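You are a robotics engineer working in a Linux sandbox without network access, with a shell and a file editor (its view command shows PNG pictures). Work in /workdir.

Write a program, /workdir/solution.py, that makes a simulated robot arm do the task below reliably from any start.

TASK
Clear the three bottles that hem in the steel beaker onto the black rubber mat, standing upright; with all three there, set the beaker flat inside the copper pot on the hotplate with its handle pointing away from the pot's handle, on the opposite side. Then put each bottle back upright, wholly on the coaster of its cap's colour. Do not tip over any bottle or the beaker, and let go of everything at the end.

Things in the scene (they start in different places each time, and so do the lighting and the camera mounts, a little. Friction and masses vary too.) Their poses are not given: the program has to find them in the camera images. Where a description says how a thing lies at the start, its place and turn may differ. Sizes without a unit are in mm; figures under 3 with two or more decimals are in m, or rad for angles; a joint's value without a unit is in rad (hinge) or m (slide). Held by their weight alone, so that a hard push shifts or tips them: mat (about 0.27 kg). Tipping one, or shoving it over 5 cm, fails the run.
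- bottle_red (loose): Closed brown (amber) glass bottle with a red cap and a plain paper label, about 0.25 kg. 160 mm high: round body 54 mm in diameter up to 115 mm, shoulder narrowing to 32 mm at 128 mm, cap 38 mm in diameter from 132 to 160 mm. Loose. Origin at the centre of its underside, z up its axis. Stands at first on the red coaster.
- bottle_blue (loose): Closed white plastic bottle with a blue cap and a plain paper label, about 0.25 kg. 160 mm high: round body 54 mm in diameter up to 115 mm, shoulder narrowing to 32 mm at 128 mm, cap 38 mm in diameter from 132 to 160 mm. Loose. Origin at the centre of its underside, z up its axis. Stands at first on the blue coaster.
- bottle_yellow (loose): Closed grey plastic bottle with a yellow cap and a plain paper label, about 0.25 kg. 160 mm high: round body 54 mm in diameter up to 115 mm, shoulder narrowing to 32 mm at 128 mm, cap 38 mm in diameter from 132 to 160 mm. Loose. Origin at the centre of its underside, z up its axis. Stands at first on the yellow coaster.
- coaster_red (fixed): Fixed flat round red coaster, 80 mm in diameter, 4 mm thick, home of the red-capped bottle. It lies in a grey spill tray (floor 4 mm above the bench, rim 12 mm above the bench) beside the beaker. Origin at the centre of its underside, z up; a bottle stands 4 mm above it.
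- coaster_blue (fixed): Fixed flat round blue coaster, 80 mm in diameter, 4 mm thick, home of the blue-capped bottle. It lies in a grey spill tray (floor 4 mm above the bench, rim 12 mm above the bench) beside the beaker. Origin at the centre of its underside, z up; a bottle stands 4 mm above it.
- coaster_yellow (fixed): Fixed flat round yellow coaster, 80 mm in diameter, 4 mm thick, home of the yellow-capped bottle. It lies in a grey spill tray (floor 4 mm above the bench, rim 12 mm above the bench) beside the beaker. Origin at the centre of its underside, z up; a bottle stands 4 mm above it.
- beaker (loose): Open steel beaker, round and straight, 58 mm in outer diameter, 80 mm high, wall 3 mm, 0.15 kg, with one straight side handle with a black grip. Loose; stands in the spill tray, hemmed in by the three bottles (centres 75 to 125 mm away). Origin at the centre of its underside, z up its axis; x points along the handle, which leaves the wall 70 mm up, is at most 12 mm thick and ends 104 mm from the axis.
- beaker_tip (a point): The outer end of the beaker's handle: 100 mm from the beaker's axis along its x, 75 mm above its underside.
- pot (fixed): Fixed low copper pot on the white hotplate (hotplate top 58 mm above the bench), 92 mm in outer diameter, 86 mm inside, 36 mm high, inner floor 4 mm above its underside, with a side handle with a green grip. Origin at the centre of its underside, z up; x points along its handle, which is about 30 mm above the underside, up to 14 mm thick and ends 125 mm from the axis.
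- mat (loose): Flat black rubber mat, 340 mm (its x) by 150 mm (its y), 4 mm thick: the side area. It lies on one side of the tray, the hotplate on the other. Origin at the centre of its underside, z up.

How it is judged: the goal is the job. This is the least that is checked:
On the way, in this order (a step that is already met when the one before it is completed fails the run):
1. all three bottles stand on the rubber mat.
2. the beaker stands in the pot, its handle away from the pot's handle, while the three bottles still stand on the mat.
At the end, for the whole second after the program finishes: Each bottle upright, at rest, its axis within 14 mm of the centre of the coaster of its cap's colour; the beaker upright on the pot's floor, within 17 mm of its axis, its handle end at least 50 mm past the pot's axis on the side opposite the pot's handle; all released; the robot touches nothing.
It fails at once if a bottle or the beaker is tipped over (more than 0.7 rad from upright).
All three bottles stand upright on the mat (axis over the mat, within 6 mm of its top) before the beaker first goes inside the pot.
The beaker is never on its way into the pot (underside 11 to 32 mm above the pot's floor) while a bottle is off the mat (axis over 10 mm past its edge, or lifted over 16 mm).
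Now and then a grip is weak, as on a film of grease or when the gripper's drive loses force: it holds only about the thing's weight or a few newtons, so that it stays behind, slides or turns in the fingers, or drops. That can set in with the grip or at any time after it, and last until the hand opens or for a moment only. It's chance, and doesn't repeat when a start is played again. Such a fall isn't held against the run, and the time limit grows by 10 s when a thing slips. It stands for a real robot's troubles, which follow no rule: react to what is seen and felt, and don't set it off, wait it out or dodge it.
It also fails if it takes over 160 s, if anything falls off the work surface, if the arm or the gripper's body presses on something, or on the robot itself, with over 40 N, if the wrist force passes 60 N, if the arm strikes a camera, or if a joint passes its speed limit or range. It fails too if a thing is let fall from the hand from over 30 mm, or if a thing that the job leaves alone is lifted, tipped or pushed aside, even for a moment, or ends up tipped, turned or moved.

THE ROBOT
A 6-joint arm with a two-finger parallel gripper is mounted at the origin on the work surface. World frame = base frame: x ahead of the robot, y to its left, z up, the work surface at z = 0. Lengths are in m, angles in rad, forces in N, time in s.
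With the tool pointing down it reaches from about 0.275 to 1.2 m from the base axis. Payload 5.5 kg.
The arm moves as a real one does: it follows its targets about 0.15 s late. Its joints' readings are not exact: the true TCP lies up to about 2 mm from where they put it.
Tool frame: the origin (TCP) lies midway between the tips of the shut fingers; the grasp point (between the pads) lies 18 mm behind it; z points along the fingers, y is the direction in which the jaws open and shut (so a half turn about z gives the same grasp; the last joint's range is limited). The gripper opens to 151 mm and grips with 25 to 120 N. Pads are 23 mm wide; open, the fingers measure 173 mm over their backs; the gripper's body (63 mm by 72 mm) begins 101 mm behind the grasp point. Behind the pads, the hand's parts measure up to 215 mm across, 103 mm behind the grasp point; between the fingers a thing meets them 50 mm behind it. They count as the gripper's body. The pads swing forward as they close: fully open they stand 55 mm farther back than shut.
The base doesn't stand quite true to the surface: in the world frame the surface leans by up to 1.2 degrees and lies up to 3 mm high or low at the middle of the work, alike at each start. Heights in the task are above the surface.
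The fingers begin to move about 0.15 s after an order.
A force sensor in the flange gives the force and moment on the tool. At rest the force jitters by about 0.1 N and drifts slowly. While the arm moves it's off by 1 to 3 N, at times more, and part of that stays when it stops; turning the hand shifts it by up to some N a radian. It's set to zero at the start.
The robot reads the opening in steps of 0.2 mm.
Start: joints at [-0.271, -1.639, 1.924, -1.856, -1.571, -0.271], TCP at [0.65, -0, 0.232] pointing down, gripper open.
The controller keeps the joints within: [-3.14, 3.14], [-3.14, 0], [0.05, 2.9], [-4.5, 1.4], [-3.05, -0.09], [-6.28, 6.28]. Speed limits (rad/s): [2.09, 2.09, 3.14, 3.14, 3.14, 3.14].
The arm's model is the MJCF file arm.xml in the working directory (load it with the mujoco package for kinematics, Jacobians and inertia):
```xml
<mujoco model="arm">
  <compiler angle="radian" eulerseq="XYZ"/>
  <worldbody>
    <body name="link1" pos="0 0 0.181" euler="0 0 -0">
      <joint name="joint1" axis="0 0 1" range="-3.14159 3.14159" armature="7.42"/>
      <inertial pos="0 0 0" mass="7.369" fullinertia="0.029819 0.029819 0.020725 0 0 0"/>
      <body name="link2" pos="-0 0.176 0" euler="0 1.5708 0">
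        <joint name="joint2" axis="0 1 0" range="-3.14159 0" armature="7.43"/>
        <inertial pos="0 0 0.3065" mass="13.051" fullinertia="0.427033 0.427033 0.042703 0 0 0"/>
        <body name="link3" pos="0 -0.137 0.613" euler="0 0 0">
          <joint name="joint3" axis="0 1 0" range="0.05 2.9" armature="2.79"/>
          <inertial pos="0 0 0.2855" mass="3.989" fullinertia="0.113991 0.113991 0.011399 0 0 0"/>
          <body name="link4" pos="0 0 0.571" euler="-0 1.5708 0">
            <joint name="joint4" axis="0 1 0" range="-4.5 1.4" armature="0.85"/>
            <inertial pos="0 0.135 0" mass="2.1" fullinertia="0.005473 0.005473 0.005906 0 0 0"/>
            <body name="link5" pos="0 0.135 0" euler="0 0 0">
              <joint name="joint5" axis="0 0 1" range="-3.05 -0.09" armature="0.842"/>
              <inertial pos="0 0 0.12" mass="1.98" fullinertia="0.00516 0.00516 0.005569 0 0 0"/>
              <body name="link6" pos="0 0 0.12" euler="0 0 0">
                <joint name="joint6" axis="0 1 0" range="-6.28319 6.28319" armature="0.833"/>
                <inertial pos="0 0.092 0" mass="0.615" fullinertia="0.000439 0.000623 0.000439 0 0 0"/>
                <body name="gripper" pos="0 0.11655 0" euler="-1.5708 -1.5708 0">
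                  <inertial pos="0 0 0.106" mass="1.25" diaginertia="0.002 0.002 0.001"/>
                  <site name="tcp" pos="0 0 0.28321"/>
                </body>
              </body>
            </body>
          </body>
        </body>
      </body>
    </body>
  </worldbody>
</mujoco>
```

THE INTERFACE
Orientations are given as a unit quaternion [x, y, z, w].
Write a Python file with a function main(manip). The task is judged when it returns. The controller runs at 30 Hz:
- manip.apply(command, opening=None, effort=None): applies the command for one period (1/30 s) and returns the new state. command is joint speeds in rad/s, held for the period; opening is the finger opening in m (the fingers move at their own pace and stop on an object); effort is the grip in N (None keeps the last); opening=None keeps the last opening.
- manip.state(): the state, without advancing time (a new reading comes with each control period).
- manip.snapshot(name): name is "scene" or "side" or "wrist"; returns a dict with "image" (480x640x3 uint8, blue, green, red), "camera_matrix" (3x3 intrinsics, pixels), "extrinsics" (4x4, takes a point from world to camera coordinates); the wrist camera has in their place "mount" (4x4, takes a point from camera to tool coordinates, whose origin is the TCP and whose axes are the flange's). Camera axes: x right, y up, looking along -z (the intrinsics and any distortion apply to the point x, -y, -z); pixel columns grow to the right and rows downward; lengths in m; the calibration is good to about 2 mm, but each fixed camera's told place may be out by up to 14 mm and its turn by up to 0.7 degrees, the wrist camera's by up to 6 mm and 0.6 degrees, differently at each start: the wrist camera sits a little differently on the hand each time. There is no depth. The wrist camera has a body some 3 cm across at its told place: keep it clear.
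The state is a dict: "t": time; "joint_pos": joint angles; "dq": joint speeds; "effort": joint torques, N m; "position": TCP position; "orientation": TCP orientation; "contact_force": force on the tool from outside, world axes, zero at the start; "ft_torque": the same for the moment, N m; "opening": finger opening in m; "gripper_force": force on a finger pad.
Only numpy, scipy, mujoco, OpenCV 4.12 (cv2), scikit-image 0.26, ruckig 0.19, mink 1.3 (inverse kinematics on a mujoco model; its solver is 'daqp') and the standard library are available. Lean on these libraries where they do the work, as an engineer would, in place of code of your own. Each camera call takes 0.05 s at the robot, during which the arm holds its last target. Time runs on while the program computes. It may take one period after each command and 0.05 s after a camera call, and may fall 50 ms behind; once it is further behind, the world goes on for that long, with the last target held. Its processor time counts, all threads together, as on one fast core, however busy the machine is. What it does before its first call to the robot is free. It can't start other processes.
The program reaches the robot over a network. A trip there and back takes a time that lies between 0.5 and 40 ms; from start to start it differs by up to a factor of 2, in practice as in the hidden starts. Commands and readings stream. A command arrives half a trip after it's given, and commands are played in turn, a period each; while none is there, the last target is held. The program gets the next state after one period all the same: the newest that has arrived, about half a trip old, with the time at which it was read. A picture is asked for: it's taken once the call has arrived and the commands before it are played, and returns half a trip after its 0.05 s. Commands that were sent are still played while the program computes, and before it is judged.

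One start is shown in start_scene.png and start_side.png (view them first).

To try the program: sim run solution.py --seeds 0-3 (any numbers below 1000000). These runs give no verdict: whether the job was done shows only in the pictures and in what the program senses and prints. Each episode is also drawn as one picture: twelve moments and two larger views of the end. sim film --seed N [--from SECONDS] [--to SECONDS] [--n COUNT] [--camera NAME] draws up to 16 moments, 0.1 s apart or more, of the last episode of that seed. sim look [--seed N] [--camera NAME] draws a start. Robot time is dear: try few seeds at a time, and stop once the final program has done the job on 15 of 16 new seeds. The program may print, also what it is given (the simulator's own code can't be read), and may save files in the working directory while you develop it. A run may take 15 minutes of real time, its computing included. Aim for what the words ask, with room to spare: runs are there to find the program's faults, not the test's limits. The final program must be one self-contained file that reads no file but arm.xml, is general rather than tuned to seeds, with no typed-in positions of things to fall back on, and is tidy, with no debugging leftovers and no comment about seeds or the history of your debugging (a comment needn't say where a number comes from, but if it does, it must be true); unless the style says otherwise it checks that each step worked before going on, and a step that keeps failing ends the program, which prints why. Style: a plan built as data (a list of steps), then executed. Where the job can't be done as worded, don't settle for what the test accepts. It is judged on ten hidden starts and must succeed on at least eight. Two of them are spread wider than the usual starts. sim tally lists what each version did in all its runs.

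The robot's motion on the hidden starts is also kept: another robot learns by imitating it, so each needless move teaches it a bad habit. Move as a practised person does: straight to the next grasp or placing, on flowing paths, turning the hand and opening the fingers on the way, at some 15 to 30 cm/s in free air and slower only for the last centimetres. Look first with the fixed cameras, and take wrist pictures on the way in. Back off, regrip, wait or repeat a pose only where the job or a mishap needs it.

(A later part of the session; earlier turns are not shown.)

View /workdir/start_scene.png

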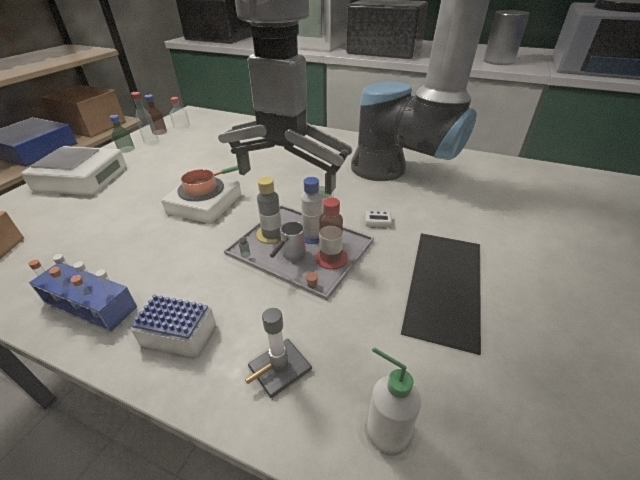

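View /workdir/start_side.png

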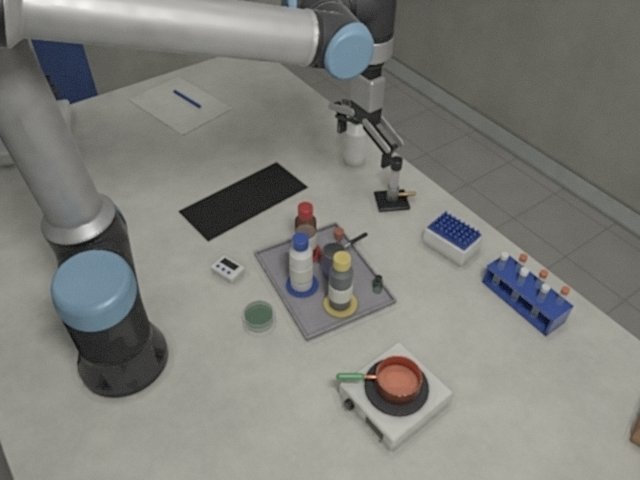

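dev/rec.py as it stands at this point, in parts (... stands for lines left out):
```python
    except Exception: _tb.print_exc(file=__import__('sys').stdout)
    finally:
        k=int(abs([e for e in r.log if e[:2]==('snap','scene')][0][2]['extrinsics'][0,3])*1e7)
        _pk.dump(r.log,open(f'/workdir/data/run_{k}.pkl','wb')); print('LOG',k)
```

```bash
cd /workdir; cat > solution.py <<'E'
"""Clear three bottles onto the mat, set the beaker in the pot, and put the bottles back.

The poses of the things, the errors of the three camera mounts and the lean of the bench are
estimated together in one Kalman filter, which is fed with outlines fitted in the pictures.
The job is a list of transfers; each is checked by sight and by touch as it is carried out.
Units are m, rad, N and s. A "height" is measured from the bench, a "z" in the world frame.
"""
import itertools
from collections import deque
from dataclasses import dataclass, replace

import cv2
import mink
import mujoco
import numpy as np
from ruckig import InputParameter, OutputParameter, Ruckig
from scipy.ndimage import uniform_filter1d
from scipy.spatial.transform import Rotation, Slerp

cv2.setNumThreads(1)

# The things.
BOTTLES = ("red", "blue", "yellow")
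COASTERS = {colour: f"{colour} coaster" for colour in BOTTLES}
BOTTLE_RADIUS, BOTTLE_HEIGHT = 0.027, 0.160
CAP_RADIUS, CAP_BOTTOM = 0.019, 0.132
COASTER_RADIUS, COASTER_TOP = 0.040, 0.008
BEAKER_RADIUS, BEAKER_HEIGHT, BEAKER_WALL = 0.029, 0.080, 0.003
BEAKER_HANDLE_HEIGHT, BEAKER_HANDLE_END = 0.075, 0.104
POT_RADIUS, POT_BOTTOM, POT_FLOOR, POT_RIM = 0.046, 0.058, 0.062, 0.094
POT_HANDLE_HEIGHT, POT_HANDLE_END = 0.088, 0.125
MAT_LENGTH, MAT_WIDTH, MAT_TOP = 0.340, 0.150, 0.004
TRAY_FLOOR = 0.004

# The hand.
PAD_HALF_WIDTH = 0.0105      # at the tip, where the pad looks a little narrower
FINGER_THICKNESS = 0.011
FINGER_LINK = 0.080          # the pads swing as on links of this length
GRASP_POINT = np.array([0, 0, -0.018])
GRIP_FORCE = 30.0

# Motion.
PERIOD = 1 / 30
FREE_SPEED, CARRY_SPEED, NEAR_SPEED, CREEP_SPEED = 0.28, 0.24, 0.06, 0.018
TURN_SPEED, ACCELERATION = 1.3, 0.8
INNER_REACH = 0.30
TOUCH_FORCE, BUMP_FORCE = 4.0, 12.0
CRUISE_HEIGHT = COASTER_TOP + BOTTLE_HEIGHT + 0.04    # of the empty hand
CARRY_HEIGHT = 0.070         # of a carried bottle's underside: above the small things on the bench
SLOT_PITCH = 0.100           # between the bottles on the mat
ATTEMPTS = 5


class Failure(Exception):
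    """The job cannot go on; the message says why."""


class Mishap(Exception):
    """An attempt went wrong, and the thing has to be looked for before the next."""


def wrap(angle):
    return (angle + np.pi) % (2 * np.pi) - np.pi


def heading(angle):
    """Horizontal unit vector(s) at the given angle(s)."""
    return np.stack([np.cos(angle), np.sin(angle)], axis=-1)


def distance(a, b):
    """Horizontal distance(s) between points or poses."""
    return np.linalg.norm(np.asarray(a)[..., :2] - np.asarray(b)[..., :2], axis=-1)


def in_hand(grip, points):
    """Points of a held thing in the tool frame.

    A grip is (x, y, z, swing): the place of the upright thing's origin, and how far the thing
    has then turned about the line between the pads.
    """
    upright = np.multiply(points, (1, -1, -1)) + grip[:3] - GRASP_POINT
    return upright @ cv2.Rodrigues(np.array([0, -grip[3], 0]))[0] + GRASP_POINT


# ------------------------------------------------------------------------ pictures and shapes

class Picture:
    """One camera image, with its told pose and its colour cues."""

    CUES = {
        "red": lambda b, g, r: r - g - np.abs(g - b),
        "blue": lambda b, g, r: b - np.maximum(r, g),
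        "yellow": lambda b, g, r: np.minimum(r, g) - b - 0.7 * np.abs(r - g),
        "copper": lambda b, g, r: np.minimum(r - g, 2.5 * (g - b)),
        "warm": lambda b, g, r: r - g,
        "green": lambda b, g, r: g - np.maximum(r, b),
        "light": lambda b, g, r: g,
        "dark": lambda b, g, r: -g,
    }

    def __init__(self, camera, shot, tool=None, velocity=(0, 0, 0)):
        self.camera, self.tool, self.velocity = camera, tool, np.array(velocity)
        self.intrinsics = np.asarray(shot["camera_matrix"])
        told = tool @ shot["mount"] if camera == "wrist" else np.linalg.inv(shot["extrinsics"])
        self.pose = told @ np.diag([1.0, -1.0, -1.0, 1.0])
        pixels = shot["image"][::8, ::8].reshape(-1, 3)
        white = np.median(pixels[pixels[:, 1] >= np.median(pixels[:, 1])], axis=0)
        smooth = cv2.split(cv2.GaussianBlur(shot["image"], (3, 3), 0.7))
        self.channels = [c.astype(np.float32) * np.float32(1 / w) for c, w in zip(smooth, white)]
        self.cues = {}

    def sample(self, cue, pixels):
        """A cue's values at an array of pixel positions."""
        if cue not in self.cues:
            self.cues[cue] = self.CUES[cue](*self.channels)
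        flat = pixels.reshape(-1, pixels.shape[-2], 2).astype(np.float32)
        values = cv2.remap(self.cues[cue], flat, None, cv2.INTER_LINEAR, borderMode=cv2.BORDER_REPLICATE)
        return values.reshape(pixels.shape[:-1])

    def contains(self, pixels, margin=4):
        size = np.array(self.channels[0].shape[::-1])
        return np.all((pixels > margin) & (pixels < size - 1 - margin), axis=-1)


@dataclass(frozen=True)
class Shape:
    """A convex part of a thing, and how its outline shows in a picture."""
    vertices: np.ndarray     # in the thing's own frame
    cue: str                 # the cue that is higher inside the outline
    contrast: float          # the least step in the cue that counts as an edge
    share: float             # the least share of the outline that must be found
    ridge: bool = False      # the outline is a thin bright line, not a step
    blur: float = 0.6        # by how many pixels the whole outline may be misplaced


def cylinder(radius, *heights):
    circle = radius * heading(np.linspace(0, 2 * np.pi, 48, endpoint=False))
    return np.vstack([np.column_stack([circle, np.full(len(circle), h)]) for h in heights])


def box(xs, ys, zs):
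    return np.array(list(itertools.product(xs, ys, zs)))


def finger_shape(side, opening):
    """The free end of one finger, in the tool frame."""
    face = opening / 2
    tip = np.sqrt(FINGER_LINK ** 2 - face ** 2) - FINGER_LINK
    vertices = box((-PAD_HALF_WIDTH, PAD_HALF_WIDTH), (side * face, side * (face + FINGER_THICKNESS)),
                   (tip, tip - 0.03))
    return Shape(vertices, "dark", 0.10, 0.25, blur=1.2)


SHAPES = {
    **{c: Shape(cylinder(CAP_RADIUS, CAP_BOTTOM, BOTTLE_HEIGHT), c, 0.035, 0.45) for c in BOTTLES},
    **{COASTERS[c]: Shape(cylinder(COASTER_RADIUS, 0, COASTER_TOP - TRAY_FLOOR), c, 0.03, 0.4) for c in BOTTLES},
    "beaker": Shape(cylinder(BEAKER_RADIUS - BEAKER_WALL / 2, BEAKER_HEIGHT), "light", 0.04, 0.5, ridge=True),
    "pot": Shape(cylinder(POT_RADIUS, 0, POT_RIM - POT_BOTTOM), "warm", 0.05, 0.45),
    "mat": Shape(box((-MAT_LENGTH / 2, MAT_LENGTH / 2), (-MAT_WIDTH / 2, MAT_WIDTH / 2), (0, MAT_TOP)),
                 "dark", 0.15, 0.35),
}


def edge_response(picture, shape, pixels, normals, reach):
    """How much the picture looks like the shape's edge at these pixels."""
    inner, outer = (picture.sample(shape.cue, pixels + sign * reach * normals) for sign in (-1, 1))
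    if shape.ridge:
        line = picture.sample(shape.cue, pixels)
        return line - 0.75 * np.maximum(inner, outer) - 0.25 * np.minimum(inner, outer)
    return inner - outer


def best_shift(picture, shape, pixels, normals, covariance):
    """The plausible shift of a whole outline that puts it on the most edges."""
    spans = np.clip(3.5 * np.sqrt(np.diag(covariance)), 3, 70)
    step = 1.0 if spans.prod() < 300 else 2.0
    shifts = np.stack(np.meshgrid(*(np.arange(-s, s + step, step) for s in spans)), axis=-1).reshape(-1, 2)
    surprise = np.sum(shifts @ np.linalg.inv(covariance) * shifts, axis=1)
    shifts, surprise = shifts[surprise < 16], surprise[surprise < 16]
    tried = pixels.astype(np.float32) + shifts.astype(np.float32)[:, None]
    response = edge_response(picture, shape, tried, normals.astype(np.float32), 3.0 if shape.ridge else 2.0)
    score = np.tanh(np.maximum(response, 0) / (3 * shape.contrast)).mean(axis=1)
    return shifts[np.argmax(score - 0.004 * surprise)]


def edge_offsets(picture, shape, pixels, normals):
    """For each outline point, how far along its normal the edge lies, and whether there is one."""
    offsets = np.arange(-5, 5.01, 0.25)
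    tried = pixels + offsets[:, None, None] * normals
    response = edge_response(picture, shape, tried, normals, 3.0 if shape.ridge else 1.5)
    best = np.argmax(response * (1 - 0.015 * offsets[:, None] ** 2), axis=0)
    top = response[best, np.arange(len(best))]
    weights = np.maximum(response - 0.6 * top, 0) * (np.abs(offsets[:, None] - offsets[best]) <= 2.5) + 1e-9
    return offsets @ weights / weights.sum(axis=0), (top > shape.contrast) & (np.abs(offsets[best]) < 4.5)


# ------------------------------------------------------------------------ the scene

class Scene:
    """Extended Kalman filter over the camera mounts, the bench and the things.

    Its blocks: a shift and a turn for each camera; the bench's level and two slopes;
    (x, y, height, yaw) for each standing thing; the "grip" on the held thing; and the "shot",
    which is the error in where the hand was thought to be for the current picture.
    """

    OUTLINE_POINTS = 48

    def __init__(self, centre):
        self.centre = np.array(centre[:2])
        self.mean, self.cov, self.slots = np.zeros(0), np.zeros((0, 0)), {}
        self.standing, self.held, self.picture = set(), None, None
        for camera, shift, turn in (("scene", 0.008, 0.007), ("side", 0.008, 0.007), ("wrist", 0.003, 0.005)):
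            self.reset(camera, np.zeros(6), [shift] * 3 + [turn] * 3)
        self.reset("bench", np.zeros(3), [0.0025, 0.012, 0.012])
        self.reset("shot", np.zeros(3), np.zeros(3))

    def __getitem__(self, name):
        return self.mean[self.slots[name]]

    def xy(self, name):
        return self[name][:2]

    def reset(self, name, mean, spread):
        """Start a block afresh; spread is its deviations or its covariance."""
        if name not in self.slots:
            self.slots[name] = np.arange(len(mean)) + len(self.mean)
            self.mean, self.cov = np.pad(self.mean, (0, len(mean))), np.pad(self.cov, (0, len(mean)))
        slot = self.slots[name]
        self.mean[slot], self.cov[slot], self.cov[:, slot] = mean, 0, 0
        self.cov[np.ix_(slot, slot)] = spread if np.ndim(spread) == 2 else np.diag(np.square(spread))

    def stand(self, name, xy, height, deviation, height_deviation=0.0, yaw=0.0, yaw_deviation=0.0):
        self.standing.add(name)
        self.reset(name, [*xy, height, yaw], [deviation, deviation, height_deviation, yaw_deviation])

    def stand_with(self, name, other, height, deviation):
        """Enter a thing that stands within a deviation of another, sharing that one's error."""
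        self.stand(name, self.xy(other), height, 0.0)
        slot, source = self.slots[name][:2], self.slots[other][:2]
        self.cov[slot] = self.cov[source]
        self.cov[:, slot] = self.cov[:, source]
        self.loosen(name, deviation)

    def loosen(self, name, deviation):
        """Allow that a standing thing may have moved."""
        slot = self.slots[name][:2]
        self.cov[slot, slot] += deviation ** 2

    def world(self, xy, height, state=None):
        """The world point(s) at a height above the place(s) xy on the bench."""
        level, *slope = (self.mean if state is None else state)[self.slots["bench"]]
        z = level + (xy - self.centre) @ slope
        return np.concatenate([xy, z[..., None]], axis=-1) + np.multiply.outer(height, [-slope[0], -slope[1], 1])

    def locate(self, picture, name, points, state=None):
        """Points of a thing (or of the "hand") in the world, at the time of a picture."""
        state = self.mean if state is None else state
        if name in ("hand", self.held):
            points = points if name == "hand" else in_hand(state[self.slots["grip"]], points)
            return points @ picture.tool[:3, :3].T + picture.tool[:3, 3]
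        x, y, height, yaw = state[self.slots[name]]
        flat = points[..., :2] @ np.array([heading(yaw), heading(yaw + np.pi / 2)]) + (x, y)
        return self.world(flat, points[..., 2] + height, state) + state[self.slots["shot"]]

    def project(self, picture, points, state=None):
        error = (self.mean if state is None else state)[self.slots[picture.camera]]
        told = (points - picture.pose[:3, 3]) @ picture.pose[:3, :3]
        pixels = (told - error[:3]) @ cv2.Rodrigues(error[3:])[0] @ picture.intrinsics.T
        return pixels[..., :2] / np.maximum(pixels[..., 2:], 0.01)

    def draw(self, picture, name, points, state=None):
        """The pixels at which points of a thing should appear."""
        return self.project(picture, self.locate(picture, name, points, state), state)

    def top_view(self, picture, cue, height, grid):
        """A cue on a grid of bench places, as if all that is seen lay at that height; 0 out of view."""
        pixels = self.project(picture, self.world(grid, height))
        return picture.sample(cue, pixels) * picture.contains(pixels)

    def hidden(self, picture, name, points):
        """Which points of a standing thing lie behind a bottle or the beaker."""
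        spots, eye = self.locate(picture, name, points), picture.pose[:3, 3]
        hidden = np.zeros(len(spots), bool)
        for other in (self.standing | {self.held}) & {*BOTTLES, "beaker"} - {name}:
            height = BEAKER_HEIGHT if other == "beaker" else CAP_BOTTOM + 0.015
            axis = self.locate(picture, other, np.outer(np.linspace(0, height, 16), (0, 0, 1)))
            share = (axis[:, 2, None] - spots[:, 2]) / (eye[2] - spots[:, 2])
            rays = spots + share[..., None] * (eye - spots)
            hidden |= np.any((distance(rays, axis[:, None]) < BEAKER_RADIUS) & (share > 0), axis=0)
        return hidden

    def outline(self, picture, name, shape):
        """Evenly spaced points on the shape's expected silhouette, and the outward normals there."""
        pixels = self.draw(picture, name, shape.vertices)
        hull = cv2.convexHull(pixels.astype(np.float32), returnPoints=False).ravel()
        hull = np.append(hull, hull[0])
        sides = np.diff(pixels[hull], axis=0)
        lengths = np.linalg.norm(sides, axis=1) + 1e-9
        ends = np.cumsum(lengths)
        along = (np.arange(self.OUTLINE_POINTS) + 0.5) * ends[-1] / self.OUTLINE_POINTS
        side = np.searchsorted(ends, along)
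        left = ((ends[side] - along) / lengths[side])[:, None]
        points = left * shape.vertices[hull[side]] + (1 - left) * shape.vertices[hull[side + 1]]
        return points, sides[side, ::-1] * (1, -1) / lengths[side, None]

    def jacobian(self, picture, name, points, pixels):
        """How the pixels of these points move with the state."""
        blocks = {"hand": ["wrist"], self.held: ["grip"]}.get(name, [picture.camera, name, "bench", "shot"])
        jacobian = np.zeros((len(points), 2, len(self.mean)))
        for i in np.concatenate([self.slots[block] for block in blocks]):
            if self.cov[i, i] > 0:
                nudged = self.mean.copy()
                nudged[i] += 1e-5
                jacobian[:, :, i] = (self.draw(picture, name, points, nudged) - pixels) / 1e-5
        return jacobian

    def observe(self, picture, name, shape=None):
        """Find a thing's outline near where it is expected and learn from it. True if found."""
        shape = shape or SHAPES[name]
        if picture is not self.picture:
            self.picture, drift = picture, 0.010 * picture.velocity
            self.reset("shot", np.zeros(3), 0.0006 ** 2 * np.eye(3) + np.outer(drift, drift))
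        points, normals = self.outline(picture, name, shape)
        pixels = self.draw(picture, name, points)
        visible, needed = picture.contains(pixels), shape.share * len(points)
        if name in self.standing:
            visible &= ~self.hidden(picture, name, points)
        if visible.sum() < needed:
            return False
        points, normals, pixels = points[visible], normals[visible], pixels[visible]

        jacobian = self.jacobian(picture, name, points, pixels)
        centre = jacobian.mean(axis=0)
        shift = best_shift(picture, shape, pixels, normals, centre @ self.cov @ centre.T + 1.5 * np.eye(2))
        offsets, strong = edge_offsets(picture, shape, pixels + shift, normals)
        if strong.sum() < needed:
            return False

        # Edges that disagree with the rest are weighted out. A shift and a swelling of the
        # whole outline count as noise, so that one picture is not trusted too far.
        innovation = normals @ shift + offsets
        model = np.einsum("na,nas->ns", normals, jacobian)
        prior = model @ self.cov @ model.T + shape.blur ** 2 * (normals @ normals.T + (0.1 if shape.ridge else 3.0))
        misfit = offsets - np.median(offsets[strong])
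        for scale in (2.0, 1.2, 0.8, 0.8):
            noise = np.diag(np.where(strong, 0.6 ** 2 * (1 + (misfit / scale) ** 4), 1e8))
            misfit = innovation - prior @ np.linalg.solve(prior + noise, innovation)
        if np.sum(strong & (np.abs(misfit) < 1.2)) < needed:
            return False
        gain = np.linalg.solve(prior + noise, model @ self.cov).T
        self.mean += gain @ innovation
        self.cov -= gain @ model @ self.cov
        self.cov = (self.cov + self.cov.T) / 2
        return True


# ------------------------------------------------------------------------ searching the bench

CELL = 0.005
ANGLES = np.radians(np.arange(360))


def bench_grid(centre, half_x, half_y, cell=CELL):
    xs, ys = (c + np.arange(-half, half + cell / 2, cell) for c, half in zip(centre, (half_x, half_y)))
    return np.stack(np.meshgrid(xs, ys, indexing="ij"), axis=-1)


def disc(radius, cell=CELL):
    cells = round(radius / cell)
    return cv2.getStructuringElement(cv2.MORPH_ELLIPSE, (2 * cells + 1, 2 * cells + 1))


def blobs(view, radius, slack):
    """The strength of the best free-standing spot of this radius within slack of each cell."""
    kernel = disc(0.7 * radius).astype(np.float32)
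    spots = cv2.filter2D(np.maximum(view, 0), -1, kernel / kernel.sum())
    spots = cv2.morphologyEx(spots, cv2.MORPH_TOPHAT, disc(1.9 * radius))
    return cv2.GaussianBlur(cv2.dilate(spots, disc(slack)), (0, 0), slack / CELL / 2) + 0.01 * spots


def peak(grid, score):
    return grid[np.unravel_index(np.argmax(score), score.shape)]


def cap_score(scene, pictures, colour, grid, slack):
    """How well the pictures agree that a bottle with this cap stands at each place."""
    height = COASTER_TOP + (CAP_BOTTOM + BOTTLE_HEIGHT) / 2
    views = [blobs(scene.top_view(p, colour, height, grid), CAP_RADIUS + 0.005, slack) for p in pictures]
    return np.prod(np.add(views, 0.02), axis=0)


def find_bottles(scene, pictures, grid):
    """The places of three caps close together, each above a coaster of its colour."""
    scores = {}
    for colour in BOTTLES:
        coaster = sum(blobs(scene.top_view(p, colour, COASTER_TOP, grid), COASTER_RADIUS, 0.015) for p in pictures)
        scores[colour] = cap_score(scene, pictures, colour, grid, 0.015) * (coaster + 0.02)
    nearby = [cv2.blur(cv2.dilate(score, np.ones((55, 55))), (9, 9)) for score in scores.values()]
    group = distance(grid, peak(grid, np.prod(nearby, axis=0))) < 0.3
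    return {colour: peak(grid, score * group) for colour, score in scores.items()}


def find_pot(scene, pictures, grid):
    views = [blobs(scene.top_view(p, "copper", POT_RIM - 0.015, grid), POT_RADIUS + 0.005, 0.01) for p in pictures]
    free = np.all([distance(grid, scene.xy(colour)) > 0.11 for colour in BOTTLES], axis=0)
    return peak(grid, np.prod(np.add(views, 0.02), axis=0) * free)


def find_mat(scene, pictures, grid):
    """Centre and direction of the dark patch on the bench that has the mat's size."""
    views = [scene.top_view(p, "light", MAT_TOP, grid) for p in pictures]
    dark = [(light > 0) & (light < level) for level in (0.5, 0.35) for light in views]
    patches = []
    for mask in [dark[0] & dark[1], *dark]:
        mask = cv2.morphologyEx(mask.astype(np.uint8), cv2.MORPH_OPEN, disc(0.025))
        for contour in cv2.findContours(mask, cv2.RETR_EXTERNAL, cv2.CHAIN_APPROX_SIMPLE)[0]:
            corners = grid[0, 0] + cv2.boxPoints(cv2.minAreaRect(contour))[:, ::-1] * CELL
            short, long = sorted((corners[1] - corners[0], corners[2] - corners[1]), key=np.linalg.norm)
            misfit = (abs(np.linalg.norm(long) - MAT_LENGTH) + abs(np.linalg.norm(short) - MAT_WIDTH)
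                      + abs(cv2.contourArea(contour) * CELL ** 2 / MAT_LENGTH - MAT_WIDTH))
            patches.append((misfit, corners.mean(axis=0), np.arctan2(long[1], long[0])))
    if not patches:
        raise Failure("the mat is not to be seen")
    return min(patches, key=lambda patch: patch[0])[1:]


def find_beaker(scene, picture, around, heights):
    """Place and height at which a wrist picture shows the beaker's bright rim, or None."""
    cell = 0.00125
    grid = bench_grid(around, 0.14, 0.14, cell)
    off = np.linalg.norm(bench_grid((0, 0), 0.0375, 0.0375, cell), axis=-1) - (BEAKER_RADIUS - BEAKER_WALL / 2)
    rim, beside = np.abs(off) < 0.0015, np.abs(np.abs(off) - 0.0055) < 0.002
    kernel = (rim / rim.sum() - beside / beside.sum()).astype(np.float32)
    free = np.all([distance(grid, scene.xy(colour)) > 0.05 for colour in BOTTLES if colour != scene.held], axis=0)
    best, found = 0.045, None
    for height in heights:
        light = scene.top_view(picture, "light", height + BEAKER_HEIGHT, grid)
        lines = np.minimum(cv2.morphologyEx(light, cv2.MORPH_TOPHAT, disc(0.004, cell)), 0.15)
        score = cv2.filter2D(lines, -1, kernel) * free
        if score.max() > best:
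            best, found = score.max(), (peak(grid, score), height)
    return found


@dataclass(frozen=True)
class Handle:
    """How the grip of a handle shows in a picture."""
    cue: str
    contrast: float
    height: float            # above the thing's underside
    stretch: tuple           # from and to, measured from the thing's axis
    across: tuple            # just outside and just inside its edge, measured from its middle


HANDLES = {
    "beaker": Handle("dark", 0.08, BEAKER_HANDLE_HEIGHT, (0.052, 0.098), (0.0075, 0.004)),
    "pot": Handle("green", 0.06, POT_HANDLE_HEIGHT - POT_BOTTOM, (0.075, 0.120), (0.012, 0.002)),
}


def handle_votes(scene, picture, name):
    """For each of ANGLES, how clearly a bar with two edges stands out from the thing that way."""
    handle = HANDLES[name]
    along = np.linspace(*handle.stretch, 9)[:, None] * heading(ANGLES)[:, None]
    flat = along + np.outer((-1, 1), handle.across).reshape(4, 1, 1, 1) * heading(ANGLES + np.pi / 2)[:, None]
    pixels = scene.draw(picture, name, np.insert(flat, 2, handle.height, axis=-1))
    rows = picture.sample(handle.cue, pixels)
    clear = np.maximum(np.minimum(rows[1] - rows[0], rows[3] - rows[2]), 0) * picture.contains(pixels[1])
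    return uniform_filter1d(np.tanh(clear / handle.contrast).mean(axis=1), 3, mode="wrap")


# ------------------------------------------------------------------------ paths
# A pose is (x, y, z, yaw) of the TCP, with the tool pointing down.

def tool_down(yaw):
    """The tool's axes, with its x (and the wrist camera) towards yaw."""
    c, s = np.cos(yaw), np.sin(yaw)
    return np.array([[c, s, 0], [s, -c, 0], [0, 0, -1.0]])


def raised(pose, by):
    return np.add(pose, (0, 0, by, 0))


def bezier(controls, count):
    """Points on Bezier curves whose control points run along the second last axis."""
    t = np.linspace(0, 1, count)[:, None]
    basis = np.ones((count, 1))
    for _ in range(np.shape(controls)[-2] - 1):
        basis = np.pad(basis, ((0, 0), (0, 1))) * (1 - t) + np.pad(basis, ((0, 0), (1, 0))) * t
    return basis @ np.asarray(controls)


def arc_length(points):
    return np.append(0, np.cumsum(np.linalg.norm(np.diff(points, axis=0), axis=1)))


def resample(stations, values, at):
    return np.column_stack([np.interp(at, stations, column) for column in np.transpose(values)])


def line(start, goal):
    return np.linspace(start, goal, 40)


def arch(start, goal, cruise, rise, fall, track=None):
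    """Poses up from start to the cruising z, along a track, and down to goal.

    The corners are rounded over the last rise of the way up and the first fall of the way down.
    """
    track = np.array([start[:2], goal[:2]]) if track is None else track
    stations = arc_length(track)
    span, cruise = stations[-1], max(cruise, start[2], goal[2])
    lead, tail = (min(1.5 * rounding, span / 2) for rounding in (rise, fall))
    rise, fall = min(rise, cruise - start[2]), min(fall, cruise - goal[2])
    profile = np.vstack([[0, start[2]],
                         bezier([[0, cruise - rise], [0, cruise], [lead, cruise]], 20),
                         bezier([[span - tail, cruise], [span, cruise], [span, cruise - fall]], 20),
                         [span, goal[2]]])
    length = arc_length(profile)
    at = np.linspace(0, length[-1], max(int(length[-1] / 0.002), 12))
    across, z = resample(length, profile, at).T
    yaw = np.interp(at, [length[8], length[-9] + 1e-9], [start[3], goal[3]])
    return np.column_stack([resample(stations, track, across), z, yaw])


def timed(path, speed, end_speed=0.0):
    """A path as one pose per period: smooth, and slow for the last centimetre."""
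    steps = np.diff(path, axis=0) * (1, 1, 1, 0.05)
    lengths = np.linalg.norm(steps, axis=1) + 1e-9
    stations = np.append(0, np.cumsum(lengths))
    bend = np.linalg.norm(np.diff(steps / lengths[:, None], axis=0), axis=1) / lengths[1:]
    bend = np.pad(uniform_filter1d(bend, 7), 1, mode="edge")
    turn = np.append(np.abs(np.diff(path[:, 3])) / lengths, 0)
    limit = np.minimum(np.sqrt(1.5 * ACCELERATION / (bend + 1e-3)), TURN_SPEED / (turn + 1e-3)).clip(max=speed)
    limit[stations > stations[-1] - 0.01] = min(speed, NEAR_SPEED)
    limit[0], limit[-1] = 0, end_speed
    speeds = np.sqrt(np.min(limit[:, None] ** 2 + 2 * ACCELERATION * np.abs(stations[:, None] - stations), axis=0))
    times = np.append(0, np.cumsum(2 * lengths / (speeds[1:] + speeds[:-1])))
    poses = resample(times, path, np.arange(-1, times[-1] / PERIOD + 1) * PERIOD)
    return uniform_filter1d(poses, 3, axis=0, mode="nearest")[1:]


def bottle_route(start, goal, blocks):
    """Track and height for carrying a bottle: low and round the blocks where that is short, else over.

    The blocks are upright cylinders (x, y, radius, height). The track keeps clear of the robot's
    base, and goes hardly farther out than its ends, where the bench has not been looked at.
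    """
    chord = goal - start
    aside = np.array([-chord[1], chord[0]]) / (np.linalg.norm(chord) + 1e-9)
    bows = np.linspace(-0.2, 0.2, 17)
    tracks = bezier([[start, start + chord / 4 + a * aside, goal - chord / 4 + b * aside, goal]
                     for a in bows for b in bows], 32)
    lengths = distance(tracks[:, 1:], tracks[:, :-1]).sum(axis=1)
    gaps = distance(tracks[:, :, None], blocks) - blocks[:, 2] - BOTTLE_RADIUS
    wanted = np.minimum(0.022, np.minimum(gaps[0, 0], gaps[0, -1]) - 0.001)
    heights = np.max((gaps.min(axis=1) < wanted) * (blocks[:, 3] + 0.02), axis=1).clip(min=CARRY_HEIGHT)
    reach = np.linalg.norm(tracks, axis=-1)
    astray = (reach.min(axis=1) < INNER_REACH) | (reach.max(axis=1) > reach[0, [0, -1]].max() + 0.04)
    best = np.argmin(lengths + 3 * heights + astray)
    return tracks[best], heights[best]


# ------------------------------------------------------------------------ the arm

class Arm:
    """Streams poses and finger orders to the robot, and keeps its latest readings."""

    EXPOSURE_AGE = 0.05      # of a picture, at the first reading after it

    def __init__(self, manip):
        model = mujoco.MjModel.from_xml_path("arm.xml")
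        self.kinematics = mink.Configuration(model)
        self.tcp = mink.FrameTask("tcp", "site", position_cost=1.0, orientation_cost=0.3)
        self.limits = [mink.ConfigurationLimit(model),
                       mink.VelocityLimit(model, {model.joint(j).name: 1.7 for j in range(model.njnt)})]
        self.manip, self.state = manip, manip.state()
        self.history = deque([self.state], maxlen=30)
        self.kinematics.update(np.array(self.state["joint_pos"]))
        self.target = self.pose()
        self.opening = None

    def pose(self):
        x_axis = Rotation.from_quat(self.state["orientation"]).apply([1, 0, 0])
        yaw = np.arctan2(x_axis[1], x_axis[0])
        return np.append(self.state["position"], yaw)

    def read(self, state):
        self.state = state
        if state["t"] > self.history[-1]["t"]:
            self.history.append(state)

    def step(self, target=None):
        """Run for one period towards a pose, or hold the last."""
        self.target = self.target if target is None else np.array(target)
        rotation = mink.SO3.from_matrix(tool_down(self.target[3]))
        self.tcp.set_target(mink.SE3.from_rotation_and_translation(rotation, self.target[:3]))
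        speeds = mink.solve_ik(self.kinematics, [self.tcp], PERIOD, "daqp", damping=1e-6, limits=self.limits)
        self.kinematics.integrate_inplace(speeds, PERIOD)
        self.read(self.manip.apply(speeds, opening=self.opening, effort=GRIP_FORCE))

    def wait(self, seconds, until=lambda: False):
        """Hold the pose for some time, or until a condition is met. True if it was met."""
        for _ in range(round(seconds / PERIOD)):
            if until():
                break
            self.step()
        return until()

    def force_change(self):
        """The force on the tool, less what it was a moment ago."""
        forces = [state["contact_force"] for state in self.history]
        return forces[-1] - np.median(forces[-10:-2] or forces[:1], axis=0)

    def look(self, camera):
        shot = self.manip.snapshot(camera)
        self.read(self.manip.state())
        if camera != "wrist":
            return Picture(camera, shot)
        times = np.array([state["t"] for state in self.history])
        positions = [state["position"] for state in self.history]
        moment = max(times[-1] - self.EXPOSURE_AGE, times[0])
        before, at, after = resample(times, positions, moment + np.array([-PERIOD, 0, PERIOD]))
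        turns = Rotation.from_quat([state["orientation"] for state in self.history])
        tool = np.eye(4)
        tool[:3, :3], tool[:3, 3] = (Slerp(times, turns)(moment) if len(times) > 1 else turns[0]).as_matrix(), at
        return Picture(camera, shot, tool, (after - before) / (2 * PERIOD))

    def travel(self, poses, aim=None):
        """Follow timed poses, yielding the distance left after each period.

        aim() gives the latest idea of the final pose; changes to it are blended in on the way.
        """
        blend, wish, offset = Ruckig(4, PERIOD), InputParameter(4), OutputParameter(4)
        wish.max_velocity = [0.1, 0.1, 0.1, 0.8]
        wish.max_acceleration = [0.5, 0.5, 0.5, 4.0]
        wish.max_jerk = [5.0, 5.0, 5.0, 30.0]
        planned = aim() if aim else None
        left = arc_length(poses[::-1, :3])[::-1]
        for index in itertools.count():
            wish.target_position = list(aim() - planned) if aim else [0.0] * 4
            blend.update(wish, offset)
            offset.pass_to_input(wish)
            if index >= len(poses) and np.allclose(offset.new_position, wish.target_position, atol=3e-4):
                return
            index = min(index, len(poses) - 1)
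            self.step(poses[index] + offset.new_position)
            if np.linalg.norm(self.force_change()) > BUMP_FORCE:
                self.give_way()
                raise Mishap("the hand met something on its way")
            yield left[index]

    def move(self, path, speed=FREE_SPEED, end_speed=0.0):
        for _ in self.travel(timed(path, speed, end_speed)):
            pass

    def give_way(self):
        """Bring the target back to where the lagging arm is, so that it stops pressing."""
        self.step(np.append(self.state["position"], self.target[3]))

    def creep_down(self, depth, until=lambda: False):
        """Go down slowly until something is touched or a condition is met. False if neither."""
        for _ in range(round(depth / CREEP_SPEED / PERIOD)):
            self.step(raised(self.target, -CREEP_SPEED * PERIOD))
            if self.force_change()[2] > TOUCH_FORCE or until():
                self.step(raised(self.target, self.state["position"][2] - self.target[2] + 0.0003))
                return True
        return False


# ------------------------------------------------------------------------ the job

@dataclass(frozen=True)
class Grasp:
    """How a kind of thing is taken."""
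    width: float
    opening: float           # of the fingers on the way in and out
    height: float            # of the TCP above the thing's underside
    swing: float             # how far it may be seen to turn in the fingers


GRASPS = {**{c: Grasp(2 * CAP_RADIUS, 0.074, 0.1295, 0.0) for c in BOTTLES},
          "beaker": Grasp(2 * BEAKER_RADIUS, 0.092, 0.039, 0.15)}


@dataclass(frozen=True)
class Transfer:
    """One step of the plan: stand a thing on a support."""
    thing: str
    support: str
    height: float            # of the support's surface
    tolerance: float         # how far from the spot the thing may end up
    offset: float = 0.0      # of the spot along the support's x axis


class Job:
    def __init__(self, manip):
        self.arm = Arm(manip)
        self.scene = Scene(self.arm.state["position"])
        self.votes = {name: np.zeros(len(ANGLES)) for name in HANDLES}
        self.grip = None         # on the held thing, as it was taken
        self.grip_seen = None    # the same, as the wrist camera then saw it
        self.slip = None         # how the grip has changed since

    # -------------------------------------------------------------------- the plan

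    def make_plan(self):
        """The bottle nearest the mat goes first, to its far end; the last one out is the first back."""
        *centre, _, yaw = self.scene["mat"]
        outward = np.sign(heading(yaw) @ centre)
        order = sorted(BOTTLES, key=lambda colour: distance(self.scene.xy(colour), centre))
        return [*(Transfer(colour, "mat", MAT_TOP, 0.030, outward * SLOT_PITCH * slot)
                  for colour, slot in zip(order, (1, 0, -1))),
                Transfer("beaker", "pot", POT_FLOOR, 0.015),
                *(Transfer(colour, COASTERS[colour], COASTER_TOP, 0.008) for colour in reversed(order))]

    def execute(self, plan):
        for step in plan:
            self.carry_out(step)
        homes = [step for step in plan if step.support in COASTERS.values()]
        for _ in range(ATTEMPTS):
            self.withdraw()
            undone = self.inspect(homes)
            if not undone:
                return
            for step in undone:
                print(f"{step.thing}: not on the {step.support} at the last look")
                self.search(step.thing, self.scene.xy(step.thing))
                if not self.is_done(step):
                    self.carry_out(step)
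        raise Failure("the bottles do not stay on their coasters")

    def carry_out(self, step):
        for _ in range(ATTEMPTS):
            try:
                trouble = self.pick(step.thing) or self.deliver(step)
            except Mishap as mishap:
                trouble = str(mishap)
                self.recover(step.thing)
            if trouble:
                print(f"{step.thing}: {trouble}")
            if self.is_done(step):
                print(f"{step.thing}: stands on the {step.support}")
                return
        raise Failure(f"{step.thing} is not on the {step.support} after {ATTEMPTS} attempts")

    def spot(self, step):
        *centre, _, yaw = self.scene[step.support]
        return centre + step.offset * heading(yaw)

    def is_done(self, step):
        *place, height, _ = self.scene[step.thing]
        if step.thing == "beaker" and abs(wrap(self.handle("beaker") - self.handle("pot") - np.pi)) > 0.3:
            return False
        return distance(place, self.spot(step)) < step.tolerance and abs(height - step.height) < 0.006

    # -------------------------------------------------------------------- seeing

    def survey(self):
        """Find everything with the fixed cameras, then tie them to the hand with the wrist camera."""
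        scene = self.scene
        *fixed, wrist = (self.arm.look(camera) for camera in ("side", "scene", "wrist"))
        grid = bench_grid(scene.centre, 0.4, 0.7)
        for colour, xy in find_bottles(scene, fixed, grid).items():
            scene.stand(colour, xy, COASTER_TOP, 0.015)
            scene.stand_with(COASTERS[colour], colour, TRAY_FLOOR, 0.003)
        scene.stand("pot", find_pot(scene, fixed, grid), POT_BOTTOM, 0.015)
        xy, yaw = find_mat(scene, fixed, grid)
        scene.stand("mat", xy, 0.0, 0.015, yaw=yaw, yaw_deviation=0.04)
        seen = {name for name in ("mat", "pot", *BOTTLES, *COASTERS.values())
                for picture in fixed if self.study(picture, [name])}
        for side in (-1, 1):
            scene.observe(wrist, "hand", finger_shape(side, self.arm.state["opening"]))
        seen |= self.study(wrist, [*COASTERS.values(), *BOTTLES, "mat", "pot", "beaker"])
        missing = {"mat", "pot", *BOTTLES} - seen
        if missing:
            raise Failure(f"not to be seen: {', '.join(sorted(missing))}")
        if self.votes["pot"].max() < 0.3:
            raise Failure("the pot's handle is not to be seen")

    def study(self, picture, names):
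        """Update the named things from a picture, and return those that were seen."""
        scene = self.scene
        if "beaker" in names and "beaker" not in scene.standing:
            self.spot_beaker(picture, np.mean([scene.xy(name) for name in COASTERS.values()], axis=0), [TRAY_FLOOR])
        seen = {name for name in names if name in scene.standing and scene.observe(picture, name)}
        for name in seen & set(HANDLES):
            self.votes[name] += handle_votes(scene, picture, name)
        return seen

    def spot_beaker(self, picture, around, heights):
        found = find_beaker(self.scene, picture, around, heights)
        if found:
            self.scene.stand("beaker", *found, 0.004, 0.004 if len(heights) > 1 else 0.0)
            self.votes["beaker"][:] = 0
        return found is not None

    def handle(self, name):
        return wrap(ANGLES[np.argmax(self.votes[name])])

    def search(self, thing, around):
        """Stand back above a place and find a thing that should be standing near it."""
        arm, scene = self.arm, self.scene
        for back in (0.04, 0.10, -0.02):
            yaw = arm.target[3]
            view = np.append(scene.world(around - back * heading(yaw), CRUISE_HEIGHT + 0.03), yaw)
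            view[:2] *= max(1, INNER_REACH / np.linalg.norm(view[:2]))
            arm.move(arch(arm.target, view, view[2], 0.03, 0.03))
            arm.wait(0.3)
            if thing == "beaker":
                wrist = arm.look("wrist")
                if self.spot_beaker(wrist, around, [TRAY_FLOOR, POT_FLOOR]) and self.study(wrist, [thing]):
                    return
                continue
            pictures = [arm.look(camera) for camera in ("wrist", "scene", "side")]
            grid = bench_grid(around, 0.2, 0.2)
            scene.stand(thing, peak(grid, cap_score(scene, pictures, thing, grid, CELL)), MAT_TOP, 0.008, 0.005)
            if sum(scene.observe(picture, thing) for picture in pictures) >= 2:
                return
        raise Failure(f"{thing} is nowhere to be seen standing upright")

    def inspect(self, steps):
        """Those of the steps whose result the cameras do not confirm."""
        things = [step.thing for step in steps]
        for thing in things:
            self.scene.loosen(thing, 0.006)
        seen = set().union(*(self.study(self.arm.look(camera), things) for camera in ("wrist", "scene", "side")))
        return [step for step in steps if step.thing not in seen or not self.is_done(step)]

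    def see_grip(self, picture, grip, deviations):
        """The grip on the held thing as a wrist picture shows it, or None."""
        thing = self.scene.held
        self.scene.reset("grip", grip, deviations)
        found = self.scene.observe(picture, thing, replace(SHAPES[thing], share=0.8 * SHAPES[thing].share))
        return self.scene["grip"] if found else None

    def has_slipped(self, picture):
        """Whether the held thing has slid or turned since it was taken, or can no longer be seen."""
        swing = GRASPS[self.scene.held].swing
        grip = self.see_grip(picture, self.grip_seen + self.slip, [0.0003, 0.0003, 0.010, swing])
        if grip is None:
            return True
        change = grip - self.grip_seen
        slipped = abs(change[2]) > 0.004 or abs(change[3]) > 0.09
        self.slip = change * slipped
        return slipped

    # -------------------------------------------------------------------- feeling

    def grip_is_weak(self):
        return self.arm.state["gripper_force"] < 0.65 * GRIP_FORCE

    def hand_is_empty(self, thing):
        return self.arm.state["opening"] < GRASPS[thing].width - 0.008

    # -------------------------------------------------------------------- handling
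    # pick and deliver return None, or what went wrong if the thing is left standing in a known place.

    def grasp_pose(self, thing, yaw):
        *place, height, _ = self.scene[thing]
        grasp_point = self.scene.world(np.array(place), height + GRASPS[thing].height - GRASP_POINT[2])
        return np.append(grasp_point + GRASP_POINT, self.handle(thing) if thing == "beaker" else yaw)

    def pick(self, thing):
        arm, scene, grasp = self.arm, self.scene, GRASPS[thing]
        arm.opening = grasp.opening
        if thing not in scene.standing:
            self.search(thing, np.mean([scene.xy(name) for name in COASTERS.values()], axis=0))
        yaw = arm.target[3]
        goal = self.grasp_pose(thing, yaw)
        if distance(arm.target, goal) < 0.01 and abs(goal[3] - yaw) < 0.3:
            path, looks = line(arm.target, goal), []
        else:
            cruise = scene.world(goal[:2], CRUISE_HEIGHT)[2]
            fall, looks = (0.09, [0.14, 0.09]) if thing == "beaker" else (0.045, [0.09, 0.055])
            path = arch(arm.target, goal, cruise, 0.045, fall)
        for left in arm.travel(timed(path, FREE_SPEED), lambda: self.grasp_pose(thing, yaw)):
            if looks and left < looks[0]:
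                scene.loosen(thing, 0.004)
                seen = self.study(arm.look("wrist"), dict.fromkeys([thing, *self.landmarks(thing)]))
                if thing not in seen and len(looks) == 1:
                    raise Mishap("it is not where it was expected")
                looks = [] if thing in seen else looks[1:]
            if left < 0.005 and arm.state["opening"] > grasp.opening - 0.004:
                arm.opening = 0.0
        arm.opening = 0.0
        return self.take_hold(thing)

    def landmarks(self, thing):
        """What else is worth measuring in a picture taken near a thing."""
        return [*COASTERS.values(), "mat"] + (["beaker"] if thing != "beaker" and self.grip_on_beaker_due else [])

    def take_hold(self, thing):
        """Wait for the closing fingers to grip, and note how the thing sits between them."""
        arm, scene, grasp = self.arm, self.scene, GRASPS[thing]
        arm.wait(1.0, lambda: arm.state["opening"] < grasp.width + 0.002 or not self.grip_is_weak())
        arm.wait(0.2, lambda: not self.grip_is_weak())
        if abs(arm.state["opening"] - grasp.width) > 0.006:
            raise Mishap("the fingers did not close on it")
        if self.grip_is_weak():
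            self.open_hand(thing)
            return "the grip is weak, taking it anew"
        *place, height, _ = scene[thing]
        axis = scene.world(np.array(place), height + np.array([0, grasp.height - GRASP_POINT[2]]))
        pose = arm.pose()
        origin, middle = (axis - pose[:3]) @ tool_down(pose[3])
        self.grip = np.array([middle[0], 0, origin[2], (origin[0] - middle[0]) / (origin[2] - middle[2])])
        self.slip = np.zeros(4)
        scene.standing.discard(thing)
        scene.held = thing
        picture = arm.look("wrist")
        seen = self.see_grip(picture, self.grip, [0.003, 0.001, 0.0, 0.3 * grasp.swing])
        self.grip_seen = self.grip if seen is None else seen
        self.study(picture, self.landmarks(thing))
        return None

    def place_pose(self, spot, height, yaw):
        """The pose at which the held thing, as it now hangs, touches down on a spot."""
        grip = self.grip + self.slip
        underside = tool_down(yaw) @ in_hand(grip, np.zeros(3))
        low_edge = BEAKER_RADIUS * abs(np.sin(self.slip[3]))
        return np.append(self.scene.world(spot, height + low_edge) - underside, yaw)

    def obstacles(self, carried):
        """Upright cylinders (x, y, radius, height) that stand for the things in a bottle's way."""
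        scene = self.scene
        blocks = [[*scene.xy(c), BOTTLE_RADIUS, scene[c][2] + BOTTLE_HEIGHT] for c in BOTTLES if c != carried]
        blocks.append([*scene.xy("pot"), POT_HANDLE_END, POT_RIM])
        if "beaker" in scene.standing:
            place, top = scene.xy("beaker"), scene["beaker"][2] + BEAKER_HEIGHT
            blocks.append([*place, BEAKER_RADIUS, top])
            blocks += [[*(place + reach * heading(self.handle("beaker"))), 0.007, top]
                       for reach in np.linspace(0.04, BEAKER_HANDLE_END - 0.005, 5)]
        return np.array(blocks)

    def deliver(self, step):
        """Carry the held thing to its spot and set it down. If it slips at the lift, put it back."""
        arm, scene, thing = self.arm, self.scene, step.thing
        start, source = arm.target, scene[thing]
        yaw = wrap(self.handle("pot") + np.pi) if step.support == "pot" else start[3]

        def aim():
            return raised(self.place_pose(self.spot(step), step.height, yaw), 0.005)

        if thing == "beaker":
            track, height, rise = None, POT_RIM + 0.028, 0.07
        else:
            track, height = bottle_route(start[:2], aim()[:2], self.obstacles(thing))
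            height, rise = height if "beaker" in scene.standing else max(height, BEAKER_HEIGHT + 0.025), 0.035
        cruise = max(scene.world(pose[:2], height)[2] for pose in (start, aim())) + self.grip[2]
        poses = timed(arch(start, aim(), cruise, rise, 0.035, track), CARRY_SPEED, CREEP_SPEED)
        looks = [arc_length(poses[:, :3])[-1] - 0.04, *([0.18] if thing == "beaker" else []), 0.06]
        slipping = False
        for left in arm.travel(poses, aim):
            if looks and left < looks[0]:
                looks.pop(0)
                picture = arm.look("wrist")
                slipping |= self.has_slipped(picture)
                self.study(picture, [step.support])
            if self.hand_is_empty(thing):
                raise Mishap("it slipped out of the fingers")
            slipping |= self.grip_is_weak()
            if slipping and distance(arm.target, start) < 0.03 and looks:
                self.set_down_gently(source[:2], source[2], start[3])
                return "it slipped at the lift and was put back"
            if slipping and not looks:
                self.set_down_gently(self.spot(step), step.height, yaw)
                return "it slipped on the way and was set down gently"
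        self.set_down(step.height, 0.018)
        return None

    def set_down_gently(self, spot, height, yaw):
        """Set down a thing whose hang is in doubt: look again, and feel for the surface from higher up."""
        arm = self.arm
        arm.wait(0.1)
        self.has_slipped(arm.look("wrist"))
        if self.hand_is_empty(self.scene.held):
            raise Mishap("it slipped out of the fingers")
        touchdown = self.place_pose(spot, height, yaw)
        above = np.array([*touchdown[:2], min(touchdown[2] + 0.018, max(arm.target[2], touchdown[2])), yaw])
        arm.move(arch(arm.target, above, arm.target[2], 0.0, 0.02), 0.12)
        arm.wait(0.1)
        self.set_down(height, arm.target[2] - touchdown[2] + self.slip[2] + 0.012, settle=0.5)

    def set_down(self, height, depth, settle=0.0):
        """Feel for the surface, let go, and see where the thing stands."""
        arm, scene, thing = self.arm, self.scene, self.scene.held
        touched = arm.creep_down(depth, lambda: self.hand_is_empty(thing))
        if self.hand_is_empty(thing):
            raise Mishap("it slipped out of the fingers")
        if not touched and not settle:
            settle = 0.5
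        pose = arm.pose()
        place = pose[:2] + (tool_down(pose[3]) @ in_hand(self.grip + self.slip, np.zeros(3)))[:2]
        self.open_hand(thing)
        arm.wait(settle)
        scene.held = None
        scene.stand(thing, place, height, 0.006 if settle else 0.003)
        if thing == "beaker":
            self.votes[thing][:] = 0
        if not self.study(arm.look("wrist"), [thing]):
            raise Mishap("it is not to be seen where it was set down")

    def open_hand(self, thing):
        arm, grasp = self.arm, GRASPS[thing]
        arm.opening = grasp.opening
        if not arm.wait(1.5, lambda: arm.state["opening"] > grasp.width + 0.012):
            raise Failure("the fingers do not open")

    def recover(self, thing):
        """After a mishap: get the hand empty and clear, and find the thing again."""
        arm, scene = self.arm, self.scene
        around = arm.pose()[:2] if scene.held else scene.xy(thing)
        if scene.held and not self.hand_is_empty(thing):
            arm.creep_down(0.15, lambda: self.hand_is_empty(thing))
        scene.held = None
        scene.standing.discard(thing)
        self.open_hand(thing)
        self.search(thing, around)

    def withdraw(self):
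        arm = self.arm
        clear = self.scene.world(arm.target[:2], CRUISE_HEIGHT)[2]
        if arm.target[2] < clear:
            arm.move(line(arm.target, raised(arm.target, clear - arm.target[2])))


def main(manip):
    job = Job(manip)
    try:
        job.survey()
        job.execute(job.make_plan())
    except (Failure, Mishap) as reason:
        print(f"Stopped: {reason}.")
    else:
        print("Done.")
E
python - <<'E'
s=open('/workdir/solution.py').read()
s=s.replace('''        return [*COASTERS.values(), "mat"] + (["beaker"] if thing != "beaker" and self.grip_on_beaker_due else [])
''','''        scene = self.scene
        in_tray = "beaker" not in scene.standing or scene["beaker"][2] < POT_BOTTOM / 2
        return [*COASTERS.values(), "mat"] + (["beaker"] if in_tray and thing != "beaker" else [])
''').replace("dict.fromkeys([thing, *self.landmarks(thing)])","[thing, *self.landmarks(thing)]")
open('/workdir/solution.py','w').write(s)
E
cat > dev/rec.py <<'E'

# ---- recording harness (development only)
import pickle as _pk, traceback as _tb, time as _time, sys as _sys
_main = main
_J=[]
class _Rec:
    def __init__(s, m): s.m=m; s.log=[]
    def apply(s, c, opening=None, effort=None):
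        if '_fault' in globals(): c,opening=_fault(_J[0],c,opening)
        r=s.m.apply(c,opening=opening,effort=effort)
        if '_fake' in globals(): r=_fake(_J[0],r)
        s.log.append(('apply',(np.array(c),opening,effort),r)); return r
    def state(s):
        r=s.m.state(); s.log.append(('state',None,r)); return r
    def snapshot(s,n):
        r=s.m.snapshot(n); s.log.append(('snap',n,r)); return r
_N=[]
def _note(*a): _N.append(' '.join(str(x) for x in ('%.2f'%_J[0].arm.state['t'],)+a))
def _hook(cls,name,after):
    f=getattr(cls,name)
    def g(self,*a,**k):
        r=f(self,*a,**k); after(self,r,*a); return r
    setattr(cls,name,g)
_hook(Job,'__init__',lambda j,r,*a:_J.append(j))
def _st(j,r,p,names):
    v=p.velocity;sp=np.linalg.norm(v)
    _note('study',p.camera,'missed',[n for n in names if n not in r],'v %.2f'%sp,'dt %.0f'%(j.scene['shot']@v/sp**2*1e3) if sp>.08 and r else '',*[(n,(j.scene[n][:3]*1e3)) for n in list(names)[:1] if n in r],'hb %.0f'%np.degrees(j.handle('beaker')) if 'beaker' in r else '')
_hook(Job,'study',_st)
_hook(Job,'see_grip',lambda j,r,*a:_note('grip',j.scene.held,None if r is None else (r-j.grip)*1e3))
_hook(Job,'take_hold',lambda j,r,*a:_note('HOLD',a,r,'op %.1f g %.0f'%(j.arm.state['opening']*1e3,j.arm.state['gripper_force']),j.grip*1e3 if j.grip is not None else ''))
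_T=[]
def _cd(arm,r,*a):
    j=_J[0];p=arm.pose();b=p[2]-(j.grip+j.slip)[2]-j.scene.world(p[:2],0.)[2]
    _note('touch',r,'height %.1f'%(b*1e3));_T.append(b*1e3)
_hook(Arm,'creep_down',_cd)
_E=[]
def _dn(j,r,step):
    e=(j.scene.xy(step.thing)-j.spot(step))*1e3;_E.append(np.linalg.norm(e));_note('DONE?',step.thing,step.support,r,e)
_hook(Job,'is_done',_dn)
_br=bottle_route
def bottle_route(a,b,c):
    t,h=_br(a,b,c);_note('route h %.0f ratio %.2f'%(h*1e3,arc_length(t)[-1]/distance(a,b)));return t,h
_print=print
def print(*a,**k):
    if 'stands on' not in str(a[0]): _print('%.1f'%_J[0].arm.state['t'],*a)
    _note('PRINT',*a)
def main(manip):
    np.set_printoptions(precision=1,suppress=True,linewidth=200)
    r=_Rec(manip)
    try: _main(r)
    except Exception: _tb.print_exc(file=_sys.stdout)
    finally:
        k=int(abs([e for e in r.log if e[:2]==('snap','scene')][0][2]['extrinsics'][0,3])*1e7)
        j=_J[0]
        _pk.dump(r.log,open(f'/workdir/data/run_{k}.pkl','wb')); open(f'/workdir/data/run_{k}.txt','w').write('\n'.join(_N)+'\n')
        _print('LOG',k,'touch',np.array(_T),'err',np.array(_E),'bench',j.scene['bench']*1e3,'hd %.0f'%np.degrees(wrap(j.handle('beaker')-j.handle('pot')-np.pi)))
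E
cat solution.py dev/rec.py > dev/run.py; time sim run dev/run.py --seeds 1-2; cat data/run_1741965.txt
```

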